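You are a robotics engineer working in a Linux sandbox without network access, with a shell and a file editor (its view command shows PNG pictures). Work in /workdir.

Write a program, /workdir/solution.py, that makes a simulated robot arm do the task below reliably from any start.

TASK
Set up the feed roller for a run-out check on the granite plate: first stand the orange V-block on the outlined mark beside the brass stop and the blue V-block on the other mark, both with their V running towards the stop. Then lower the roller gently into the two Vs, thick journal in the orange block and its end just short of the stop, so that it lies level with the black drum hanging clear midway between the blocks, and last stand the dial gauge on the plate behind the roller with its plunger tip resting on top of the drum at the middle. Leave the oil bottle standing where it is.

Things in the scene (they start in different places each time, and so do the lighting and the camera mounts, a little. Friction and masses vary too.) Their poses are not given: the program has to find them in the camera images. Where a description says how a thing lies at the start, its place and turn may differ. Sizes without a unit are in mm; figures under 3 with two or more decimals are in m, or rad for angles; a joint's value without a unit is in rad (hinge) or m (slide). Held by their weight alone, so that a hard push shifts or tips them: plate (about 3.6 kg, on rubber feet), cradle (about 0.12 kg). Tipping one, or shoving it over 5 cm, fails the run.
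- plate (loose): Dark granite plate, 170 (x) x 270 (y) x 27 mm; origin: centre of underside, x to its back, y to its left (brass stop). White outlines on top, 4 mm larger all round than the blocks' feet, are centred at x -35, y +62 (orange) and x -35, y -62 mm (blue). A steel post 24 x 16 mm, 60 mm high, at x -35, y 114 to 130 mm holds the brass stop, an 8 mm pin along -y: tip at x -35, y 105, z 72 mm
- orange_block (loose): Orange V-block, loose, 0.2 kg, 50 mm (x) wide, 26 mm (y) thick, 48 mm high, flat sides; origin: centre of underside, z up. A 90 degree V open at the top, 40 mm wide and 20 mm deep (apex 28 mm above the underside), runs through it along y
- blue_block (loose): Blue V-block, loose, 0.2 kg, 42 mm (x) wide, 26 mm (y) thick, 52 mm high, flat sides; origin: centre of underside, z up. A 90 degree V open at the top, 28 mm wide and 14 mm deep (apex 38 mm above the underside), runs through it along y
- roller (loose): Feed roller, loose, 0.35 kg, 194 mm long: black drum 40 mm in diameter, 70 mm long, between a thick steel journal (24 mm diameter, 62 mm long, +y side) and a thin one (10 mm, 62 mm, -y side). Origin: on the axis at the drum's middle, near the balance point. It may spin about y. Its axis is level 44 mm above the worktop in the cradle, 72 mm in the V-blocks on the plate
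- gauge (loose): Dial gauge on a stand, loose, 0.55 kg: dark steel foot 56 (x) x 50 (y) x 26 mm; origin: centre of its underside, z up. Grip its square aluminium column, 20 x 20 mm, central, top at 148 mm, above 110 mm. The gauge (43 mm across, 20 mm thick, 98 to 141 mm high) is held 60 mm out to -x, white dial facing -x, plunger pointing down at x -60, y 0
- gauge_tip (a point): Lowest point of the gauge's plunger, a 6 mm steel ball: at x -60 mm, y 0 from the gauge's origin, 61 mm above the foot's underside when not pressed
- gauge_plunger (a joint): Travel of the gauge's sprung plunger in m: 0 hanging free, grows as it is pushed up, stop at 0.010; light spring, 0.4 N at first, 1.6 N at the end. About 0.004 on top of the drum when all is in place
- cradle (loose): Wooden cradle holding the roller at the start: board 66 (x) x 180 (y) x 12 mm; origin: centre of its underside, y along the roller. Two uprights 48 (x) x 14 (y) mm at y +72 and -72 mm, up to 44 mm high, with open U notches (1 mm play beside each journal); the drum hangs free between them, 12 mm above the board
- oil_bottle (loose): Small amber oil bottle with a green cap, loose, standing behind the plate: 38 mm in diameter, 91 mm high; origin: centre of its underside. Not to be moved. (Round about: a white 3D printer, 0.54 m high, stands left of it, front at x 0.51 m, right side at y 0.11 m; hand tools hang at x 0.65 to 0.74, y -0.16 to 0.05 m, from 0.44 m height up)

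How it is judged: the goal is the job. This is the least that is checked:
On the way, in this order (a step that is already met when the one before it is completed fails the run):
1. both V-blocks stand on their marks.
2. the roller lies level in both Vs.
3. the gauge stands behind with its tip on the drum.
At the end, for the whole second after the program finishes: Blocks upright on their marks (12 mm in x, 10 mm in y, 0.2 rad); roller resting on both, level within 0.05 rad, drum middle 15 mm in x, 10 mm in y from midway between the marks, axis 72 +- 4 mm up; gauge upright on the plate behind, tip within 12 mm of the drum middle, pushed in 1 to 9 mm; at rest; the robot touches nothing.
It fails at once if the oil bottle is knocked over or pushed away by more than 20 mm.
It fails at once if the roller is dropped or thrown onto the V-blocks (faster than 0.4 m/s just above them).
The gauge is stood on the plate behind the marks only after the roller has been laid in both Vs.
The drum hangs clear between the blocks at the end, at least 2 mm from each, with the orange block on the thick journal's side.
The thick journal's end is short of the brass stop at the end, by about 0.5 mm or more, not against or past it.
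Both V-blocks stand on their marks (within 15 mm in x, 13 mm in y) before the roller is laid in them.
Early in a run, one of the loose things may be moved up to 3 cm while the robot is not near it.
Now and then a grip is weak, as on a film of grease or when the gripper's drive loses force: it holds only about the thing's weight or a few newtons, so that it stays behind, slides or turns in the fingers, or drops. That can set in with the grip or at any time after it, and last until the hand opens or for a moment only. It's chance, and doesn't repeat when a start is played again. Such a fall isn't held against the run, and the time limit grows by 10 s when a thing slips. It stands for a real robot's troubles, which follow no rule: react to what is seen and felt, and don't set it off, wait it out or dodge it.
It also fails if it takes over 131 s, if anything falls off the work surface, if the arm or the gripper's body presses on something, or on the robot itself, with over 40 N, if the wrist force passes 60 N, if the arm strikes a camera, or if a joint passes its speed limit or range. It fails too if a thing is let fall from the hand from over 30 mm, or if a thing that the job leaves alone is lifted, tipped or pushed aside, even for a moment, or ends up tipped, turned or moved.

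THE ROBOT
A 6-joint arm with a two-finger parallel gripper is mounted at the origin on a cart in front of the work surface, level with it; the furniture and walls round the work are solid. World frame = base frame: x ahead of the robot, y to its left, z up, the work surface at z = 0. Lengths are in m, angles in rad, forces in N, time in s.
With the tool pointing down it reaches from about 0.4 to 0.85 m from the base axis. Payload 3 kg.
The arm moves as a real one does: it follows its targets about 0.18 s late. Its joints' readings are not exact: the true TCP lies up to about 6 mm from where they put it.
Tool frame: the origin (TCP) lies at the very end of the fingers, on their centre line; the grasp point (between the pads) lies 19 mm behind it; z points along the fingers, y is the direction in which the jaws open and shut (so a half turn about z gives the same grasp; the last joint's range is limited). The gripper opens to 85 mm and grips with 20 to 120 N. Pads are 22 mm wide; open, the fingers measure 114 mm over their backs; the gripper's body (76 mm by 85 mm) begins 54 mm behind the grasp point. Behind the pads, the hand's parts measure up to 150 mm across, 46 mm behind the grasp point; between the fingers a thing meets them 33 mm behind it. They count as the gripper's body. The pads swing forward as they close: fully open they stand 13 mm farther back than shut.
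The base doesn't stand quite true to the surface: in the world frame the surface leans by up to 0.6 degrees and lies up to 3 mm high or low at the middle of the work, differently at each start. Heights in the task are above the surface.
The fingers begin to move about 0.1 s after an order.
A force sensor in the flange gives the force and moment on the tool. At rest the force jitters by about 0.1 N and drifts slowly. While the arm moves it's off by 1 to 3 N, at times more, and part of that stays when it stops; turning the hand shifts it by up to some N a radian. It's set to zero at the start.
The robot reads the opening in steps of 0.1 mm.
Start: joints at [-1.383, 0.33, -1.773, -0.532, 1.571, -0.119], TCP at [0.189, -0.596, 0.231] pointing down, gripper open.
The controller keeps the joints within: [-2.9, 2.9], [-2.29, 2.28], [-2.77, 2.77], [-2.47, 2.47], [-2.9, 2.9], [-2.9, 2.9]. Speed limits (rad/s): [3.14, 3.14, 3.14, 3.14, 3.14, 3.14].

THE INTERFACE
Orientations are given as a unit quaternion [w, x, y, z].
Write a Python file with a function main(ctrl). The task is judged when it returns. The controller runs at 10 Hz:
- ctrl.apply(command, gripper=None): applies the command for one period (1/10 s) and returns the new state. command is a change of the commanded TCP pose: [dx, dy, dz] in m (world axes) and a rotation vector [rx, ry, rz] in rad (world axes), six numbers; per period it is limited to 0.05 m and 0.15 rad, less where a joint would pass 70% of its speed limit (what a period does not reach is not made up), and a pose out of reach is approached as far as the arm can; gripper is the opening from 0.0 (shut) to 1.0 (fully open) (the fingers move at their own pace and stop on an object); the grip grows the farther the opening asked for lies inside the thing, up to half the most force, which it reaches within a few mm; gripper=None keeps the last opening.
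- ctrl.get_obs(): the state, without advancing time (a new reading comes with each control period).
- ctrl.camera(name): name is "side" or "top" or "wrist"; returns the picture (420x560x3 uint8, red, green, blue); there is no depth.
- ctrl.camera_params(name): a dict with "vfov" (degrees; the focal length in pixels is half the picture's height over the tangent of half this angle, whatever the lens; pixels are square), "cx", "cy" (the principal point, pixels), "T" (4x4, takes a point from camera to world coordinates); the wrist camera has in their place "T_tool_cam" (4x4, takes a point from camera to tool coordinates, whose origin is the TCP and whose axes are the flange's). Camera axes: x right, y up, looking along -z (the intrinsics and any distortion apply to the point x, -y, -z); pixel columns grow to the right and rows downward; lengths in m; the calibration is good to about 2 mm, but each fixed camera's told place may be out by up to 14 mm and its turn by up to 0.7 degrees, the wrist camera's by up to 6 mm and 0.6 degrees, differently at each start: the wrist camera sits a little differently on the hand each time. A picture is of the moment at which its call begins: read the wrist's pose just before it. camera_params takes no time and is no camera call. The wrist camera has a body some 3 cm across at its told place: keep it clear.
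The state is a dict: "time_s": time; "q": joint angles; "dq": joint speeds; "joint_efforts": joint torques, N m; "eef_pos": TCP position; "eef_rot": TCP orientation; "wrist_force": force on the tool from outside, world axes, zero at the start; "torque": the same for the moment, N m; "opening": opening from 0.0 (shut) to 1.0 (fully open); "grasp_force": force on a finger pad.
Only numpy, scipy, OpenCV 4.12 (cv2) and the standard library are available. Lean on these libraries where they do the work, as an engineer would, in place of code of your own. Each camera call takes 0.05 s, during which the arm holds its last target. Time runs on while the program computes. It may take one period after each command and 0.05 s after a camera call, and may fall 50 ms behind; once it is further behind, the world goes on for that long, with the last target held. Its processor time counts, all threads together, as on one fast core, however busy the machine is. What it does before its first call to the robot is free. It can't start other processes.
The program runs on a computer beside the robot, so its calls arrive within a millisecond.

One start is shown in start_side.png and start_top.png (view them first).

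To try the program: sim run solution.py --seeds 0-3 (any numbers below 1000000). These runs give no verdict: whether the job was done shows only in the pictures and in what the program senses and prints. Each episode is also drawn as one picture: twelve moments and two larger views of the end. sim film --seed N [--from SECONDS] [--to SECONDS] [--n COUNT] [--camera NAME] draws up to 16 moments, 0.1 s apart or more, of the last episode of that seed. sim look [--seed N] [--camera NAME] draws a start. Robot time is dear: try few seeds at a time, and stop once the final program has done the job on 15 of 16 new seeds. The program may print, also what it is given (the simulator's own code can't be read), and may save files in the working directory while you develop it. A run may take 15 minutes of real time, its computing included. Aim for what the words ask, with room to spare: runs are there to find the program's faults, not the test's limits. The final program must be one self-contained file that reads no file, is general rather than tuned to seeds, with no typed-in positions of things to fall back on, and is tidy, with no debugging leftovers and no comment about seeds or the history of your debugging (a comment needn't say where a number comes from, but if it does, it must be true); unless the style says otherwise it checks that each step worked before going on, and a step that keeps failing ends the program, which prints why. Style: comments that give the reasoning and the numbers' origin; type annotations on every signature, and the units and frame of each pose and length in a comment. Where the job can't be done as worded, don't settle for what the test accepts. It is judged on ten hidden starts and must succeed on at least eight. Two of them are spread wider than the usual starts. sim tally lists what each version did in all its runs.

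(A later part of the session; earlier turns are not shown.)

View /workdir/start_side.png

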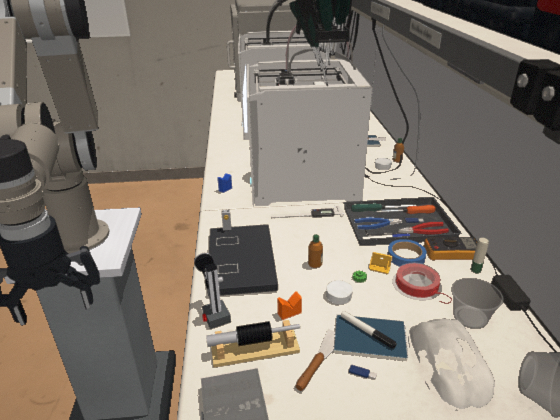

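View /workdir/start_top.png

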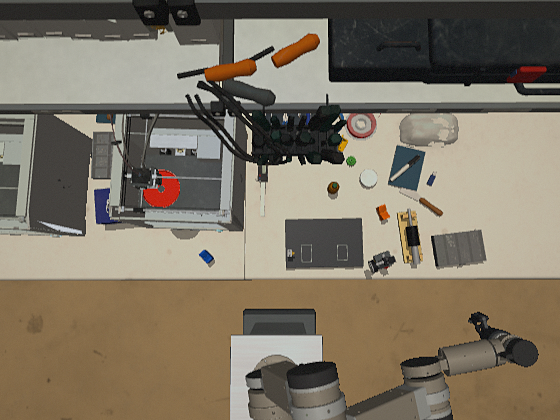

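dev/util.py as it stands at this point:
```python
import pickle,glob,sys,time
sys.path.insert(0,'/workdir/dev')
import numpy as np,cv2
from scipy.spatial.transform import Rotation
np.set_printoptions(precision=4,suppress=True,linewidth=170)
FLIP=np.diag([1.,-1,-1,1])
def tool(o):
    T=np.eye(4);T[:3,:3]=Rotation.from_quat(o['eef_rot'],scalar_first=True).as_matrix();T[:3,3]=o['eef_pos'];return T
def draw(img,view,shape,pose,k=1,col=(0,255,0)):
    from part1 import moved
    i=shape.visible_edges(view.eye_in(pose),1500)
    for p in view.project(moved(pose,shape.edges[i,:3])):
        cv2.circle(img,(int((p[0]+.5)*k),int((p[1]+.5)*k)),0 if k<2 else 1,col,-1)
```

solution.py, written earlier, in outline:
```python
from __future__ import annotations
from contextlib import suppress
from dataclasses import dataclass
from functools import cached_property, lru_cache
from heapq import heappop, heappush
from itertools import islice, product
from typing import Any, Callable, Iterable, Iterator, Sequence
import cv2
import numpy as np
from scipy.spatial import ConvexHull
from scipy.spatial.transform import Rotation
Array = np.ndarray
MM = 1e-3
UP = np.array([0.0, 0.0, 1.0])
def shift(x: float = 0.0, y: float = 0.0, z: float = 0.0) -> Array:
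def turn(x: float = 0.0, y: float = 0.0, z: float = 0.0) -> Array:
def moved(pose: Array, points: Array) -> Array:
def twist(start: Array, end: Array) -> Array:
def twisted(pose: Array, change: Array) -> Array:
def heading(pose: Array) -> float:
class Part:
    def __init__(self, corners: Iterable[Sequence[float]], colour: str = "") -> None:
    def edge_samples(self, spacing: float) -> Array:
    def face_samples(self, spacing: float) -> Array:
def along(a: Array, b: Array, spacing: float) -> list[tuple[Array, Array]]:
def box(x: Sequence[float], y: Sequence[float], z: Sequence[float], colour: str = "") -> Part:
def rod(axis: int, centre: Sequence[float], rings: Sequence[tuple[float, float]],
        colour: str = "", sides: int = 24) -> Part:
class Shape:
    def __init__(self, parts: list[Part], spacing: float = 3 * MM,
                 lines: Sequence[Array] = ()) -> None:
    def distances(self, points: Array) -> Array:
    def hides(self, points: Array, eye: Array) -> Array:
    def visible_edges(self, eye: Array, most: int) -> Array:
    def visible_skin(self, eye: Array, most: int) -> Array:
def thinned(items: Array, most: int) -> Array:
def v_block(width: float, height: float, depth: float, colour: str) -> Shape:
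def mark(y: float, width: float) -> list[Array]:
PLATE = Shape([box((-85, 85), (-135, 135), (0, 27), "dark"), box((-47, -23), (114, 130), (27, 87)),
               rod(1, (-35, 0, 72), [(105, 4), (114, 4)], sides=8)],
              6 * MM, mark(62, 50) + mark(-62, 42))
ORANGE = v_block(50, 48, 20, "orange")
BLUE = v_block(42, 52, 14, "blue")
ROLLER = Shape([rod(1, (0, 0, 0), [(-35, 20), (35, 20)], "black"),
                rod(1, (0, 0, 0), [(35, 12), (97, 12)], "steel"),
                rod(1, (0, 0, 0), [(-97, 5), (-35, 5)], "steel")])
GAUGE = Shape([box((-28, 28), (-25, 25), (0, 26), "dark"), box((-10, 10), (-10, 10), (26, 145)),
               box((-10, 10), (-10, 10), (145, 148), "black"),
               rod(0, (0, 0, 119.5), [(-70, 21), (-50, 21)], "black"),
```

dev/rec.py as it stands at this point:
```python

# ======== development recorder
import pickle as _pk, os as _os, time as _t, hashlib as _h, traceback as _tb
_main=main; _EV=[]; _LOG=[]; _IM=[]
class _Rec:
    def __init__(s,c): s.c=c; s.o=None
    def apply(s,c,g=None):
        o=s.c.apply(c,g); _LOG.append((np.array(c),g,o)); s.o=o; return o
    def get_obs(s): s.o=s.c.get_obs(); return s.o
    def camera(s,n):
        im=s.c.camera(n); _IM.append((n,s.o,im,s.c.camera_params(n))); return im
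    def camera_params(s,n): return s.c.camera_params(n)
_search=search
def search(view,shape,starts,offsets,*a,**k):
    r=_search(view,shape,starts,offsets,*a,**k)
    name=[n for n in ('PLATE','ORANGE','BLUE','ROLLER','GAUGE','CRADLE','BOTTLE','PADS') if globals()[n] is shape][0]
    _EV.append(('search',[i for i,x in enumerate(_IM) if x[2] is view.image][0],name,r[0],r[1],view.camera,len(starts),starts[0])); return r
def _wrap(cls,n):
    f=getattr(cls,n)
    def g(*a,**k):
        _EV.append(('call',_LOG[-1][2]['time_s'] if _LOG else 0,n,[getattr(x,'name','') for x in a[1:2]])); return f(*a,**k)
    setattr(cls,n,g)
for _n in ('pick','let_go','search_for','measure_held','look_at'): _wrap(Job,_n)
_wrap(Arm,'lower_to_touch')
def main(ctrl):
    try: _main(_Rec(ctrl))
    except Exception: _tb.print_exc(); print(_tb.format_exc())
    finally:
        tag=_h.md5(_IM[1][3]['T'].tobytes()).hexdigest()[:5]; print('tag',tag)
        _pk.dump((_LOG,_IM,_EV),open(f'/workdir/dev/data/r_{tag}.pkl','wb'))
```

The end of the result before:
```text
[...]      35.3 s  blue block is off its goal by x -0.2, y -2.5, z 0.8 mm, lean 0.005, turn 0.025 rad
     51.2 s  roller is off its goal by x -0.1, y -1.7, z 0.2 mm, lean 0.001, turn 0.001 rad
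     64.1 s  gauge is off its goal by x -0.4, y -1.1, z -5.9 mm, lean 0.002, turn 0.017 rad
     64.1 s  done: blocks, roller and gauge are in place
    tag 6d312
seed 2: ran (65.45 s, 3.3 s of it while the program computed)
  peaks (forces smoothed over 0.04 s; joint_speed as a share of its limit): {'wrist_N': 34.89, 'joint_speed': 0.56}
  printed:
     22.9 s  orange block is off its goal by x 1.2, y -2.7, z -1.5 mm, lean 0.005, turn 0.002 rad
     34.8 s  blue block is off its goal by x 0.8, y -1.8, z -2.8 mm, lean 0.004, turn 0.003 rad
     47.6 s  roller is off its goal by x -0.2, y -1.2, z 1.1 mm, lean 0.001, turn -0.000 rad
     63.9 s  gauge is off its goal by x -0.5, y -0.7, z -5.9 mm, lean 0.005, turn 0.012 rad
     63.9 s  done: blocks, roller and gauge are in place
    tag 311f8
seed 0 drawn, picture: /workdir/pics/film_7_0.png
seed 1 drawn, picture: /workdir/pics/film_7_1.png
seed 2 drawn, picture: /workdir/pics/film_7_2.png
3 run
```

View /workdir/pics/film_7_1.png

```bash
cd /workdir; cat > dev/show.py <<'E'
from util import *
sys.path.insert(0,'/workdir')
import solution as S
tag=sys.argv[1]; log,IM,EV=pickle.load(open(f'dev/data/r_{tag}.pkl','rb'))
t0,t1=(float(sys.argv[2]),float(sys.argv[3])) if len(sys.argv)>3 else (0,999)
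ims={}
for e in EV:
    if e[0]=='call':
        if t0<=e[1]<=t1 and '-q' not in sys.argv: print(f'{e[1]:.1f}',e[2],e[3])
        continue
    _,i,name,sc,p,cam,n,st=e
    nm,o,im,par=IM[i]
    if not t0<=o['time_s']<=t1: continue
    v=S.View(im,par,cam)
    if i not in ims: ims[i]=im.copy(); cv2.putText(ims[i],f"{i} t={o['time_s']:.1f}",(5,20),0,.6,(255,0,255),2)
    draw(ims[i],v,getattr(S,name),p,1,(0,255,0) if sc>.72 else (255,255,0) if sc>.55 else (255,0,0))
    if '-q' not in sys.argv: print(f'    im{i} {name} n{n} {sc:.2f}',p[:3,3]*1000,f'{S.heading(p):.3f}',(S.twist(st,p)*np.r_[1e3,1e3,1e3,1,1,1]).round(2) if n==1 else '')
L=[x[...,::-1] for i,x in sorted(ims.items())]
if len(L)>16: L=L[-16:]
c=4 if len(L)>9 else 3
L+=[np.zeros_like(L[0])]*(-len(L)%c)
cv2.imwrite('dev/z.png',np.vstack([np.hstack(L[k:k+c]) for k in range(0,len(L),c)]))
E
cat > dev/tr.py <<'E'
from util import *
log,IM,EV=pickle.load(open(f'dev/data/r_{sys.argv[1]}.pkl','rb'))
z=log[0][2]['eef_pos'][2]
for c,g,o in log:
    z+=c[2]
    if float(sys.argv[2])<=o['time_s']<=float(sys.argv[3]): print(f"{o['time_s']:.2f} zc {z*1e3:.1f}",(o['eef_pos']*1e3).round(1),o['wrist_force'].round(1),o['torque'].round(2),f"g{g*85:.0f} {o['opening']*85:.1f} {o['grasp_force']:.0f}")
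E
python3 dev/show.py 6d312; python3 dev/tr.py 6d312 12 21
```

View /workdir/dev/z.png

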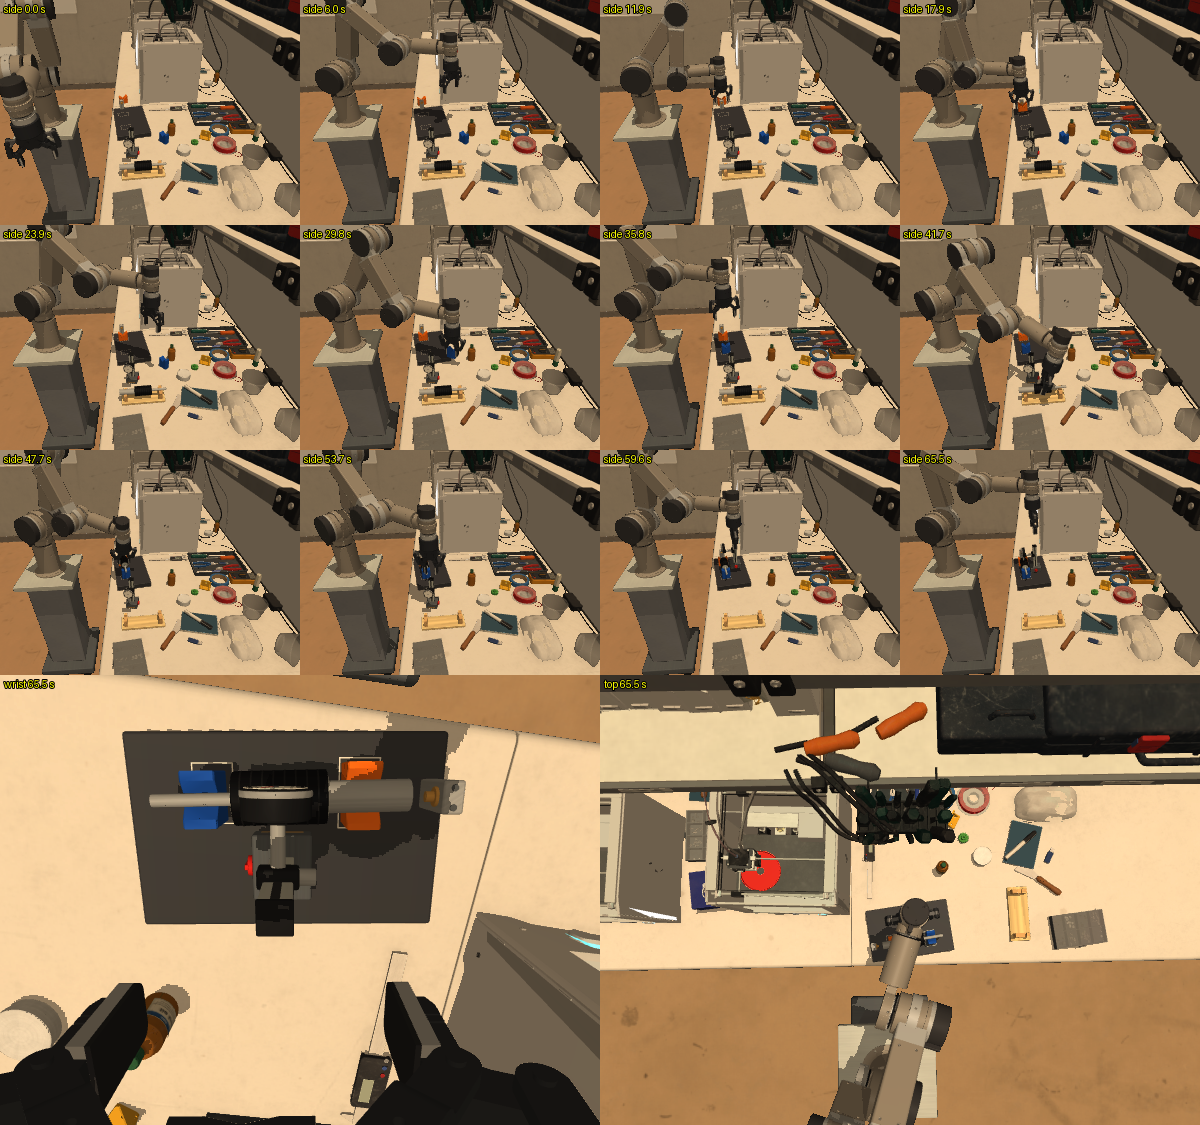

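```text
    im0 PADS n3 0.75 [-0.5143 -3.5586 -1.2277] -0.001 
    im1 PLATE n17 0.94 [444.7203 -61.3117   0.    ] 0.133 
    im2 PLATE n1 0.93 [460.4028 -95.3656   0.    ] 0.124 [ 15.68 -34.05   0.     0.     0.    -0.01]
    im1 ORANGE n13 0.91 [397.0805 172.6702   0.    ] -2.870 
    im2 ORANGE n1 0.71 [413.8757 135.0052   0.    ] -2.976 [ 16.8  -37.66   0.     0.     0.    -0.11]
    im1 BLUE n13 0.93 [ 605.43   -226.8541    0.    ] 2.301 
    im2 BLUE n1 0.81 [ 620.243  -261.8359    0.    ] 2.152 [ 14.81 -34.98   0.     0.     0.    -0.15]
    im1 ROLLER n48 0.87 [ 494.2943 -424.0097   44.    ] 1.610 
    im2 ROLLER n1 0.91 [ 509.3104 -456.9665   44.    ] 1.581 [ 15.02 -32.96   0.     0.     0.    -0.03]
    im1 GAUGE n48 0.83 [ 448.4616 -303.5208    0.    ] 1.405 
    im2 GAUGE n1 0.76 [ 466.1629 -340.0214    0.    ] 1.397 [ 17.7  -36.5    0.     0.     0.    -0.01]
    im1 BOTTLE n1 0.85 [ 650.6032 -172.5276    0.    ] 0.011 [ 650.6  -172.53    0.      0.      0.      0.01]
    im2 BOTTLE n1 0.76 [ 664.2021 -205.7345    0.    ] 0.057 [ 13.6  -33.21   0.     0.     0.     0.05]
0.0 look_at ['']
    im3 GAUGE n9 0.69 [ 464.9249 -324.3702   -3.1632] 1.380 
    im3 ROLLER n9 0.96 [ 510.4951 -444.9587   46.6271] 1.615 
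    im3 CRADLE n9 0.87 [ 510.4306 -445.5511    3.9454] 1.616 
3.4 look_at ['']
    im4 BOTTLE n1 0.29 [ 666.3778 -188.9466    0.3989] 0.115 [ 15.77 -16.42   0.4    0.    -0.     0.1 ]
    im4 BLUE n9 0.72 [ 622.85   -245.1768    0.0908] 2.335 
    im4 PLATE n9 0.90 [458.1449 -80.1726   1.9375] 0.144 
5.6 look_at ['']
    im5 PLATE n1 0.95 [458.7026 -79.7971   2.659 ] 0.147 [ 0.56  0.38  0.72  0.   -0.    0.  ]
7.3 pick ['orange block']
7.3 look_at ['']
    im6 ORANGE n9 0.95 [403.05   138.5986  -0.3758] -2.850 
13.1 measure_held ['orange block']
    im7 ORANGE n1 0.85 [403.6079 139.8382  10.1959] -2.850 [-0.32  1.28 -2.08  0.03  0.01 -0.  ]
15.9 measure_held ['orange block']
    im8 ORANGE n1 0.86 [415.1592 -23.8837 105.5011] -2.994 [ 0.09 -0.24 -0.36 -0.01 -0.   -0.  ]
    im8 PLATE n1 0.90 [459.7658 -79.0561   2.3425] 0.149 [ 1.06  0.74 -0.32 -0.    0.    0.  ]
16.5 lower_to_touch ['']
19.8 let_go ['']
20.7 look_at ['']
    im9 ORANGE n1 0.96 [416.1633 -25.3208  29.5717] -2.994 [ 0.64 -1.41  1.65 -0.    0.   -0.  ]
    im9 PLATE n1 0.93 [460.0246 -79.4781   2.2668] 0.148 [ 1.32  0.32 -0.39 -0.    0.    0.  ]
22.0 pick ['blue block']
22.0 look_at ['']
    im10 BOTTLE n1 0.38 [ 666.9171 -189.5403   -0.13  ] -0.016 [ 16.31 -17.01  -0.13  -0.    -0.    -0.03]
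    im10 BLUE n1 0.82 [ 622.5802 -246.3431   -0.7467] 2.321 [-0.27 -1.17 -0.84 -0.    0.   -0.01]
28.7 measure_held ['blue block']
    im11 BLUE n1 0.76 [ 625.0776 -246.5206   12.9473] 2.321 [ 1.    0.71  0.32  0.01 -0.01 -0.  ]
31.0 measure_held ['blue block']
    im12 BLUE n1 0.79 [ 434.5621 -146.7276   46.0874] -2.995 [ 0.05 -0.28  0.65 -0.   -0.    0.  ]
31.4 lower_to_touch ['']
33.1 let_go ['']
34.0 look_at ['']
    im13 ORANGE n1 0.88 [415.7715 -25.7124  29.774 ] -2.993 [-0.39 -0.39  0.2  -0.   -0.    0.  ]
    im13 BLUE n1 0.85 [ 434.0999 -148.5604   30.1659] -2.970 [-0.67 -2.39  1.59 -0.   -0.    0.02]
    im13 PLATE n1 0.96 [459.3492 -79.6848   1.9804] 0.147 [-0.68 -0.21 -0.29 -0.    0.   -0.  ]
35.3 pick ['roller']
35.3 look_at ['']
    im14 GAUGE n1 0.80 [ 461.9848 -325.323    -4.0231] 1.366 [-2.94 -0.95 -0.86 -0.    0.   -0.01]
    im14 ROLLER n1 0.93 [ 509.6759 -445.494    46.6509] 1.614 [-0.82 -0.54  0.02  0.    0.   -0.  ]
    im14 CRADLE n1 0.83 [ 509.8514 -445.8339    4.2982] 1.614 [-0.58 -0.28  0.35  0.    0.   -0.  ]
41.3 measure_held ['roller']
    im15 ROLLER n1 0.77 [ 508.1055 -444.8273   56.2244] 1.613 [-0.51  0.07 -0.85 -0.    0.   -0.  ]
    im15 CRADLE n1 0.86 [ 509.1555 -445.2835    2.068 ] 1.615 [-0.7   0.55 -2.23 -0.    0.    0.  ]
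44.7 measure_held ['roller']
    im16 ROLLER n1 0.77 [425.3917 -87.4889 179.6343] 0.148 [ 0.02  0.24 -0.26  0.01  0.    0.  ]
    im16 BLUE n1 0.65 [ 432.3696 -149.7953   30.6213] -3.009 [-1.73 -1.23  0.46 -0.    0.   -0.04]
    im16 BLUE n9 0.76 [ 433.8936 -147.1211   30.3706] -2.801 
45.2 lower_to_touch ['']
49.0 let_go ['']
50.0 look_at ['']
    im17 ROLLER n1 0.93 [426.6484 -87.873   74.3587] 0.166 [ 0.85 -0.47  0.02  0.    0.    0.02]
    im17 ORANGE n1 0.87 [416.0806 -25.2948  29.2489] -2.987 [ 0.31  0.42 -0.53  0.   -0.    0.01]
    im17 BLUE n1 0.94 [ 436.461  -147.3836   29.8159] -2.974 [ 2.36  1.18 -0.35  0.   -0.   -0.  ]
    im17 PLATE n1 0.95 [459.702  -79.6409   1.9032] 0.147 [ 0.35  0.04 -0.08 -0.   -0.    0.  ]
51.2 pick ['gauge']
51.2 look_at ['']
    im18 GAUGE n1 0.76 [ 466.6467 -326.3494   -2.4048] 1.384 [ 4.66 -1.03  1.62  0.   -0.    0.02]
    im18 BLUE n1 0.86 [ 434.1605 -149.4677   30.0749] -3.003 [-2.3  -2.08  0.26 -0.   -0.   -0.03]
    im18 CRADLE n1 0.80 [ 512.4274 -446.2263    2.3469] 1.625 [ 2.58 -0.39 -1.95 -0.   -0.    0.01]
56.1 measure_held ['gauge']
    im19 GAUGE n1 0.69 [ 465.7419 -325.8651    8.8416] 1.384 [-0.09  0.11 -0.01 -0.    0.   -0.  ]
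    im19 GAUGE n21 0.66 [ 465.5929 -326.0805    5.4598] 1.383 
    im19 CRADLE n1 0.75 [ 511.4148 -446.0218    3.3721] 1.621 [-1.01  0.2   1.03 -0.    0.   -0.  ]
59.3 measure_held ['gauge']
    im20 GAUGE n1 0.62 [486.0214 -80.1243  44.7993] 0.148 [-0.07 -0.06 -4.25 -0.    0.    0.  ]
    im20 GAUGE n21 0.62 [485.9232 -80.1285  44.9241] 0.148 
    im20 ROLLER n1 0.94 [426.7092 -88.7014  74.4136] 0.167 [ 0.06 -0.83  0.05 -0.   -0.    0.  ]
    im20 ORANGE n1 0.90 [415.1676 -26.9924  30.4079] -2.993 [-0.91 -1.7   1.16 -0.    0.   -0.01]
    im20 BLUE n1 0.93 [ 436.527  -148.1316   30.3393] -2.982 [ 2.37  1.34  0.26 -0.   -0.    0.02]
    im20 PLATE n1 0.94 [459.7961 -80.5353   1.1347] 0.147 [ 0.45 -0.85 -0.85 -0.   -0.    0.  ]
59.9 lower_to_touch ['']
62.1 let_go ['']
63.0 look_at ['']
    im21 GAUGE n1 0.74 [485.8866 -80.577   22.2491] 0.163 [-0.01 -0.43  0.17 -0.   -0.    0.02]
    im21 BOTTLE n1 0.64 [ 672.2092 -191.2707    0.4137] -0.044 [ 21.61 -18.74   0.41   0.    -0.    -0.06]
    im21 ROLLER n1 0.93 [427.1159 -88.8767  74.1318] 0.166 [ 0.41 -0.18 -0.28 -0.   -0.   -0.  ]
    im21 ORANGE n1 0.89 [414.8277 -27.4135  30.71  ] -3.000 [-0.34 -0.42  0.3  -0.    0.   -0.01]
    im21 BLUE n1 0.92 [ 436.9545 -148.9059   29.4064] -2.982 [ 0.43 -0.77 -0.93 -0.   -0.    0.  ]
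    im21 PLATE n1 0.94 [460.1312 -80.8895   1.3134] 0.146 [ 0.78 -1.2  -0.67 -0.   -0.   -0.  ]
12.00 zc 11.6 [403.  138.6  12.3] [ 0.3 -0.3  0. ] [-0.   -0.01 -0.  ] g0 66.0 0
12.10 zc 11.6 [403.1 138.5  12.2] [-1.2 -2.6  1.6] [-0.31  0.25 -0.  ] g0 53.0 1
12.20 zc 11.6 [403.4 138.5  12.5] [0.5 0.5 1.4] [ 0.02 -0.03  0.  ] g0 49.2 62
12.30 zc 11.6 [403.4 138.5  12.5] [0.4 0.6 1.7] [ 0.02 -0.02  0.  ] g0 49.2 62
12.40 zc 13.3 [403.4 138.5  12.5] [0.4 0.1 1.7] [ 0.01 -0.02 -0.  ] g0 49.2 62
12.50 zc 17.6 [403.4 138.5  12.6] [-0.6  0.1 -1.6] [-0.01  0.03 -0.  ] g0 49.2 62
12.60 zc 22.0 [403.6 138.5  14.8] [-0.3  0.5 -1.6] [ 0.01  0.01 -0.  ] g0 49.2 62
12.70 zc 23.6 [404.7 138.7  19.1] [-0.4  0.1 -0.6] [ 0.01 -0.    0.  ] g0 49.2 62
12.80 zc 23.6 [405.7 138.9  22.5] [ 0.   0.  -1.8] [ 0.02 -0.01 -0.01] g0 49.2 62
12.90 zc 23.6 [405.3 138.8  23.9] [ 0.8  0.5 -1.9] [0.02 0.01 0.  ] g0 49.2 62
13.00 zc 23.6 [404.4 138.7  24.2] [ 0.3 -0.4 -1.6] [ 0.01 -0.01  0.01] g0 49.6 21
13.10 zc 23.6 [403.9 138.6  24.3] [ 0.2  0.2 -1.8] [ 0.01 -0.    0.  ] g0 49.0 67
13.36 zc 27.6 [403.3 138.5  24.6] [ 0.4  0.1 -1.9] [ 0.01 -0.01  0.01] g0 49.0 67
13.46 zc 39.4 [403.2 138.5  27.2] [ 0.2 -0.3 -2.3] [0.01 0.   0.  ] g0 49.0 67
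13.56 zc 59.1 [403.4 138.5  34.9] [-0.1 -0.4 -2. ] [ 0.01 -0.    0.  ] g0 49.0 67
13.66 zc 83.8 [403.6 138.5  49. ] [ 1.6 -0.1 -2.3] [ 0.02 -0.03  0.01] g0 49.0 67
13.76 zc 103.5 [401.6 138.2  66.8] [ 1.4 -0.1 -1.5] [ 0.03 -0.04  0.01] g0 49.0 67
13.86 zc 115.3 [399.9 138.   85. ] [ 0.7  0.2 -3.3] [ 0.01 -0.01 -0.  ] g0 49.0 67
13.96 zc 119.3 [399.7 137.9 100.3] [-0.3  1.3 -0.8] [ 0.02 -0.02  0.  ] g0 49.0 67
14.06 zc 119.3 [399.2 137.5 109.7] [ 0.3 -0.  -1.5] [ 0.03 -0.01  0.01] g0 49.0 67
14.16 zc 119.3 [399.  135.2 114.4] [ 0.1  1.2 -1.2] [ 0.05  0.03 -0.  ] g0 49.0 67
14.26 zc 119.3 [401.7 129.6 119.2] [0.9 0.3 0.8] [ 0.09 -0.15 -0.  ] g0 49.0 67
14.36 zc 119.3 [399.8 118.  120.5] [-0.6  1.2 -0.9] [ 0.08 -0.01 -0.  ] g0 49.0 67
14.46 zc 119.3 [394.5 100.4 119.4] [-0.3  3.  -2.2] [ 0.04 -0.02 -0.  ] g0 49.0 67
14.56 zc 119.3 [389.1  80.1 118.8] [-0.5  2.  -2.5] [ 0.03 -0.01  0.  ] g0 49.0 67
14.66 zc 119.3 [384.2  59.3 118.9] [ 0.9 -0.1 -1.3] [ 0.  0. -0.] g0 49.0 67
14.76 zc 119.3 [379.6  41.  118.9] [ 0.7  0.5 -1.9] [-0.02  0.   -0.01] g0 49.0 67
14.86 zc 119.3 [376.   27.6 118.9] [-0.2 -0.4 -0.4] [-0.02  0.   -0.  ] g0 49.0 67
14.96 zc 119.3 [374.3  19.2 119.3] [-0.9 -0.8 -2. ] [-0.01  0.01 -0.01] g0 49.0 67
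15.06 zc 119.3 [374.6  14.  119.7] [ 0.1  0.8 -1.2] [ 0.03 -0.03 -0.01] g0 49.0 67
15.16 zc 119.3 [376.4   8.8 119.4] [-1.9  0.6 -2. ] [ 0.07  0.1  -0.02] g0 49.0 67
15.26 zc 119.3 [386.2   0.7 120.4] [-1.2  1.2 -2.1] [ 0.05  0.02 -0.01] g0 49.0 67
15.36 zc 119.3 [398.   -8.7 121.6] [ 0.  -0.8 -1.6] [ 0.01 -0.02 -0.01] g0 49.0 67
15.46 zc 119.3 [406.6 -16.4 121.2] [-0.8 -0.3 -1.5] [ 0.   -0.02 -0.01] g0 49.0 67
15.56 zc 119.3 [411.6 -21.2 120.6] [-0.6 -0.4 -1.5] [ 0.   -0.03 -0.01] g0 49.0 67
15.66 zc 119.3 [413.9 -23.4 120.2] [-0.9  0.4 -1.8] [ 0.02 -0.02 -0.01] g0 49.0 67
15.76 zc 119.3 [414.8 -24.3 120.1] [-0.9  0.6 -1.9] [ 0.03 -0.   -0.01] g0 49.0 67
15.86 zc 119.3 [415.2 -24.6 120. ] [-1.2  0.4 -1.7] [ 0.03  0.   -0.02] g0 49.0 67
16.01 zc 119.3 [415.3 -24.8 119.9] [-1.   0.1 -1.4] [ 0.03 -0.   -0.02] g0 49.0 67
16.11 zc 119.3 [415.  -25.4 119.5] [-1.3 -0.5 -1.6] [ 0.03 -0.   -0.02] g0 49.0 67
16.21 zc 119.3 [414.7 -25.8 118.9] [-1.   0.  -1.7] [ 0.01 -0.   -0.01] g0 49.0 67
16.31 zc 119.3 [414.6 -25.3 118.5] [-0.6  0.4 -1.4] [ 0.02 -0.   -0.01] g0 49.0 67
16.41 zc 119.3 [414.6 -25.  118.4] [-0.7 -0.1 -1.3] [ 0.02 -0.   -0.  ] g0 49.0 67
16.51 zc 119.3 [414.7 -24.9 118.3] [-0.7 -0.3 -1.5] [ 0.02 -0.   -0.01] g0 49.0 67
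16.61 zc 115.3 [414.7 -24.8 118.3] [-0.6 -0.1 -1.4] [ 0.01 -0.01 -0.01] g0 49.0 67
16.71 zc 111.3 [415.5 -24.9 118.3] [-1.   0.1 -1.7] [ 0.02  0.02 -0.01] g0 49.0 67
16.81 zc 107.3 [418.1 -25.4 117.2] [-1.   0.3 -1.3] [ 0.01  0.   -0.01] g0 49.0 67
16.91 zc 103.3 [417.9 -25.4 113. ] [ 0.  -0.5 -1.4] [ 0.01  0.01 -0.  ] g0 49.0 67
17.01 zc 99.3 [416.9 -25.1 108.1] [-0.2 -0.4 -0.9] [ 0.01 -0.   -0.01] g0 49.0 67
17.11 zc 95.3 [416.3 -24.9 103.5] [-0.5 -0.  -1.1] [ 0.01  0.   -0.  ] g0 49.0 67
17.21 zc 91.3 [415.9 -24.8  99.2] [-0.7  0.6 -1.7] [ 0.01 -0.   -0.  ] g0 49.0 67
17.31 zc 87.3 [415.7 -24.8  95. ] [ 0.1 -0.4 -1.9] [ 0.01 -0.    0.  ] g0 49.0 67
17.41 zc 83.3 [415.5 -24.8  90.9] [-0.7 -0.6 -1.6] [ 0.01 -0.01 -0.01] g0 49.0 67
17.51 zc 79.3 [415.5 -24.7  86.8] [-0.2 -0.3 -1.8] [ 0.01 -0.    0.  ] g0 49.0 67
17.61 zc 75.3 [415.4 -24.7  82.8] [-1.2  0.1 -1. ] [ 0.01  0.   -0.01] g0 49.0 67
17.71 zc 71.3 [415.4 -24.7  78.8] [ 0.   0.7 -1.7] [ 0.01 -0.01 -0.  ] g0 49.0 67
17.81 zc 67.3 [415.4 -24.7  74.7] [-0.4 -0.1 -1. ] [ 0.   -0.   -0.01] g0 49.0 67
17.91 zc 63.3 [415.4 -24.7  70.8] [-0.2  0.1 -1.3] [ 0.01 -0.01 -0.  ] g0 49.0 67
18.01 zc 59.3 [415.4 -24.7  66.7] [-0.6  0.  -1.4] [ 0.01 -0.   -0.01] g0 49.0 67
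18.11 zc 56.3 [415.4 -24.7  62.8] [ 0.3  0.1 -1.1] [ 0.01 -0.   -0.  ] g0 49.0 67
18.21 zc 54.0 [415.3 -24.7  59.4] [-0.3  0.  -1.3] [ 0.01 -0.01 -0.01] g0 49.0 67
18.31 zc 52.4 [415.3 -24.7  56.6] [-0.1 -0.2 -1.5] [ 0.01 -0.01 -0.01] g0 49.0 67
18.41 zc 51.1 [415.3 -24.7  54.5] [ 0.  -0.6 -1.1] [ 0.   -0.01 -0.01] g0 49.0 67
18.51 zc 50.1 [415.3 -24.7  52.9] [-0.8 -0.1 -1.1] [ 0.01 -0.   -0.01] g0 49.0 67
18.61 zc 49.2 [415.3 -24.7  51.6] [-0.3  0.1 -1.3] [ 0.01 -0.   -0.  ] g0 49.0 67
18.71 zc 48.3 [415.3 -24.7  50.6] [-0.3 -0.7 -1.2] [ 0.01 -0.   -0.01] g0 49.0 67
18.81 zc 47.4 [415.3 -24.7  49.6] [-0.2 -0.2 -1.3] [ 0.01  0.   -0.  ] g0 49.0 67
18.91 zc 46.5 [415.3 -24.7  48.7] [-0.1 -0.6 -1.3] [ 0.01 -0.   -0.01] g0 49.0 67
19.01 zc 45.6 [415.3 -24.7  47.8] [-0.4 -0.5 -1. ] [ 0.01 -0.01 -0.01] g0 49.0 67
19.11 zc 44.7 [415.3 -24.7  46.9] [-0.6 -0.6 -1.4] [ 0.01 -0.01 -0.01] g0 49.0 67
19.21 zc 43.8 [415.3 -24.7  46. ] [-0.5 -0.4 -1.1] [ 0.01 -0.   -0.  ] g0 49.0 67
19.31 zc 42.9 [415.2 -24.7  45.1] [ 0.1 -0.5 -1.2] [ 0.01 -0.01  0.  ] g0 49.0 67
19.41 zc 42.0 [415.2 -24.7  44.1] [-0.  -0.4 -1.2] [ 0.01 -0.01  0.  ] g0 49.0 67
19.51 zc 41.1 [415.1 -24.7  43.2] [-0.1 -0.2 -1. ] [ 0.01 -0.01 -0.01] g0 49.0 67
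19.61 zc 40.2 [415.2 -24.7  42.5] [-10.9   0.1  14.1] [0.18 1.93 0.01] g0 49.0 69
19.71 zc 42.5 [415.6 -24.8  42.4] [-18.1   1.9  25. ] [ 0.54  3.45 -0.05] g0 49.1 70
19.81 zc 42.5 [415.6 -24.8  42.4] [-17.9   1.7  24.8] [ 0.53  3.43 -0.04] g0 49.1 70
19.91 zc 42.5 [415.6 -24.8  42.4] [-17.9   1.7  24.5] [ 0.54  3.43 -0.04] g66 49.1 70
20.01 zc 42.5 [415.6 -24.8  42.3] [-0.5 -0.2  0.7] [-0.   -0.01 -0.01] g66 62.0 0
20.11 zc 42.5 [415.3 -24.7  42. ] [-0.6  0.   0.4] [ 0.01 -0.01 -0.01] g66 66.0 0
20.21 zc 42.5 [414.9 -24.6  41.8] [-0.5  0.1  0.4] [ 0.01 -0.   -0.01] g66 66.0 0
20.31 zc 46.3 [415.  -24.6  42.7] [-0.4 -0.2 -0.4] [ 0.01  0.   -0.01] g66 66.0 0
20.41 zc 57.9 [415.1 -24.7  45.6] [-0.6  0.1 -1. ] [ 0.02 -0.01 -0.  ] g66 66.0 0
20.51 zc 77.1 [415.  -24.6  53.1] [ 0.6  0.3 -0.5] [ 0.02 -0.01 -0.01] g66 66.0 0
20.61 zc 88.6 [413.5 -24.3  64.8] [-0.9 -1.7 -0.9] [ 0.02 -0.02 -0.  ] g66 66.0 0
20.71 zc 92.5 [411.9 -23.9  76.2] [ 0.2 -0.2  0.2] [ 0.02  0.   -0.01] g66 66.0 0
20.81 zc 95.8 [411.7 -23.9  84.5] [-0.8 -0.6 -0.2] [ 0.02 -0.01 -0.01] g85 66.0 0
20.91 zc 105.9 [411.8 -23.9  90.6] [-1.3 -1.  -1.1] [ 0.02 -0.01 -0.01] g85 78.3 0
```

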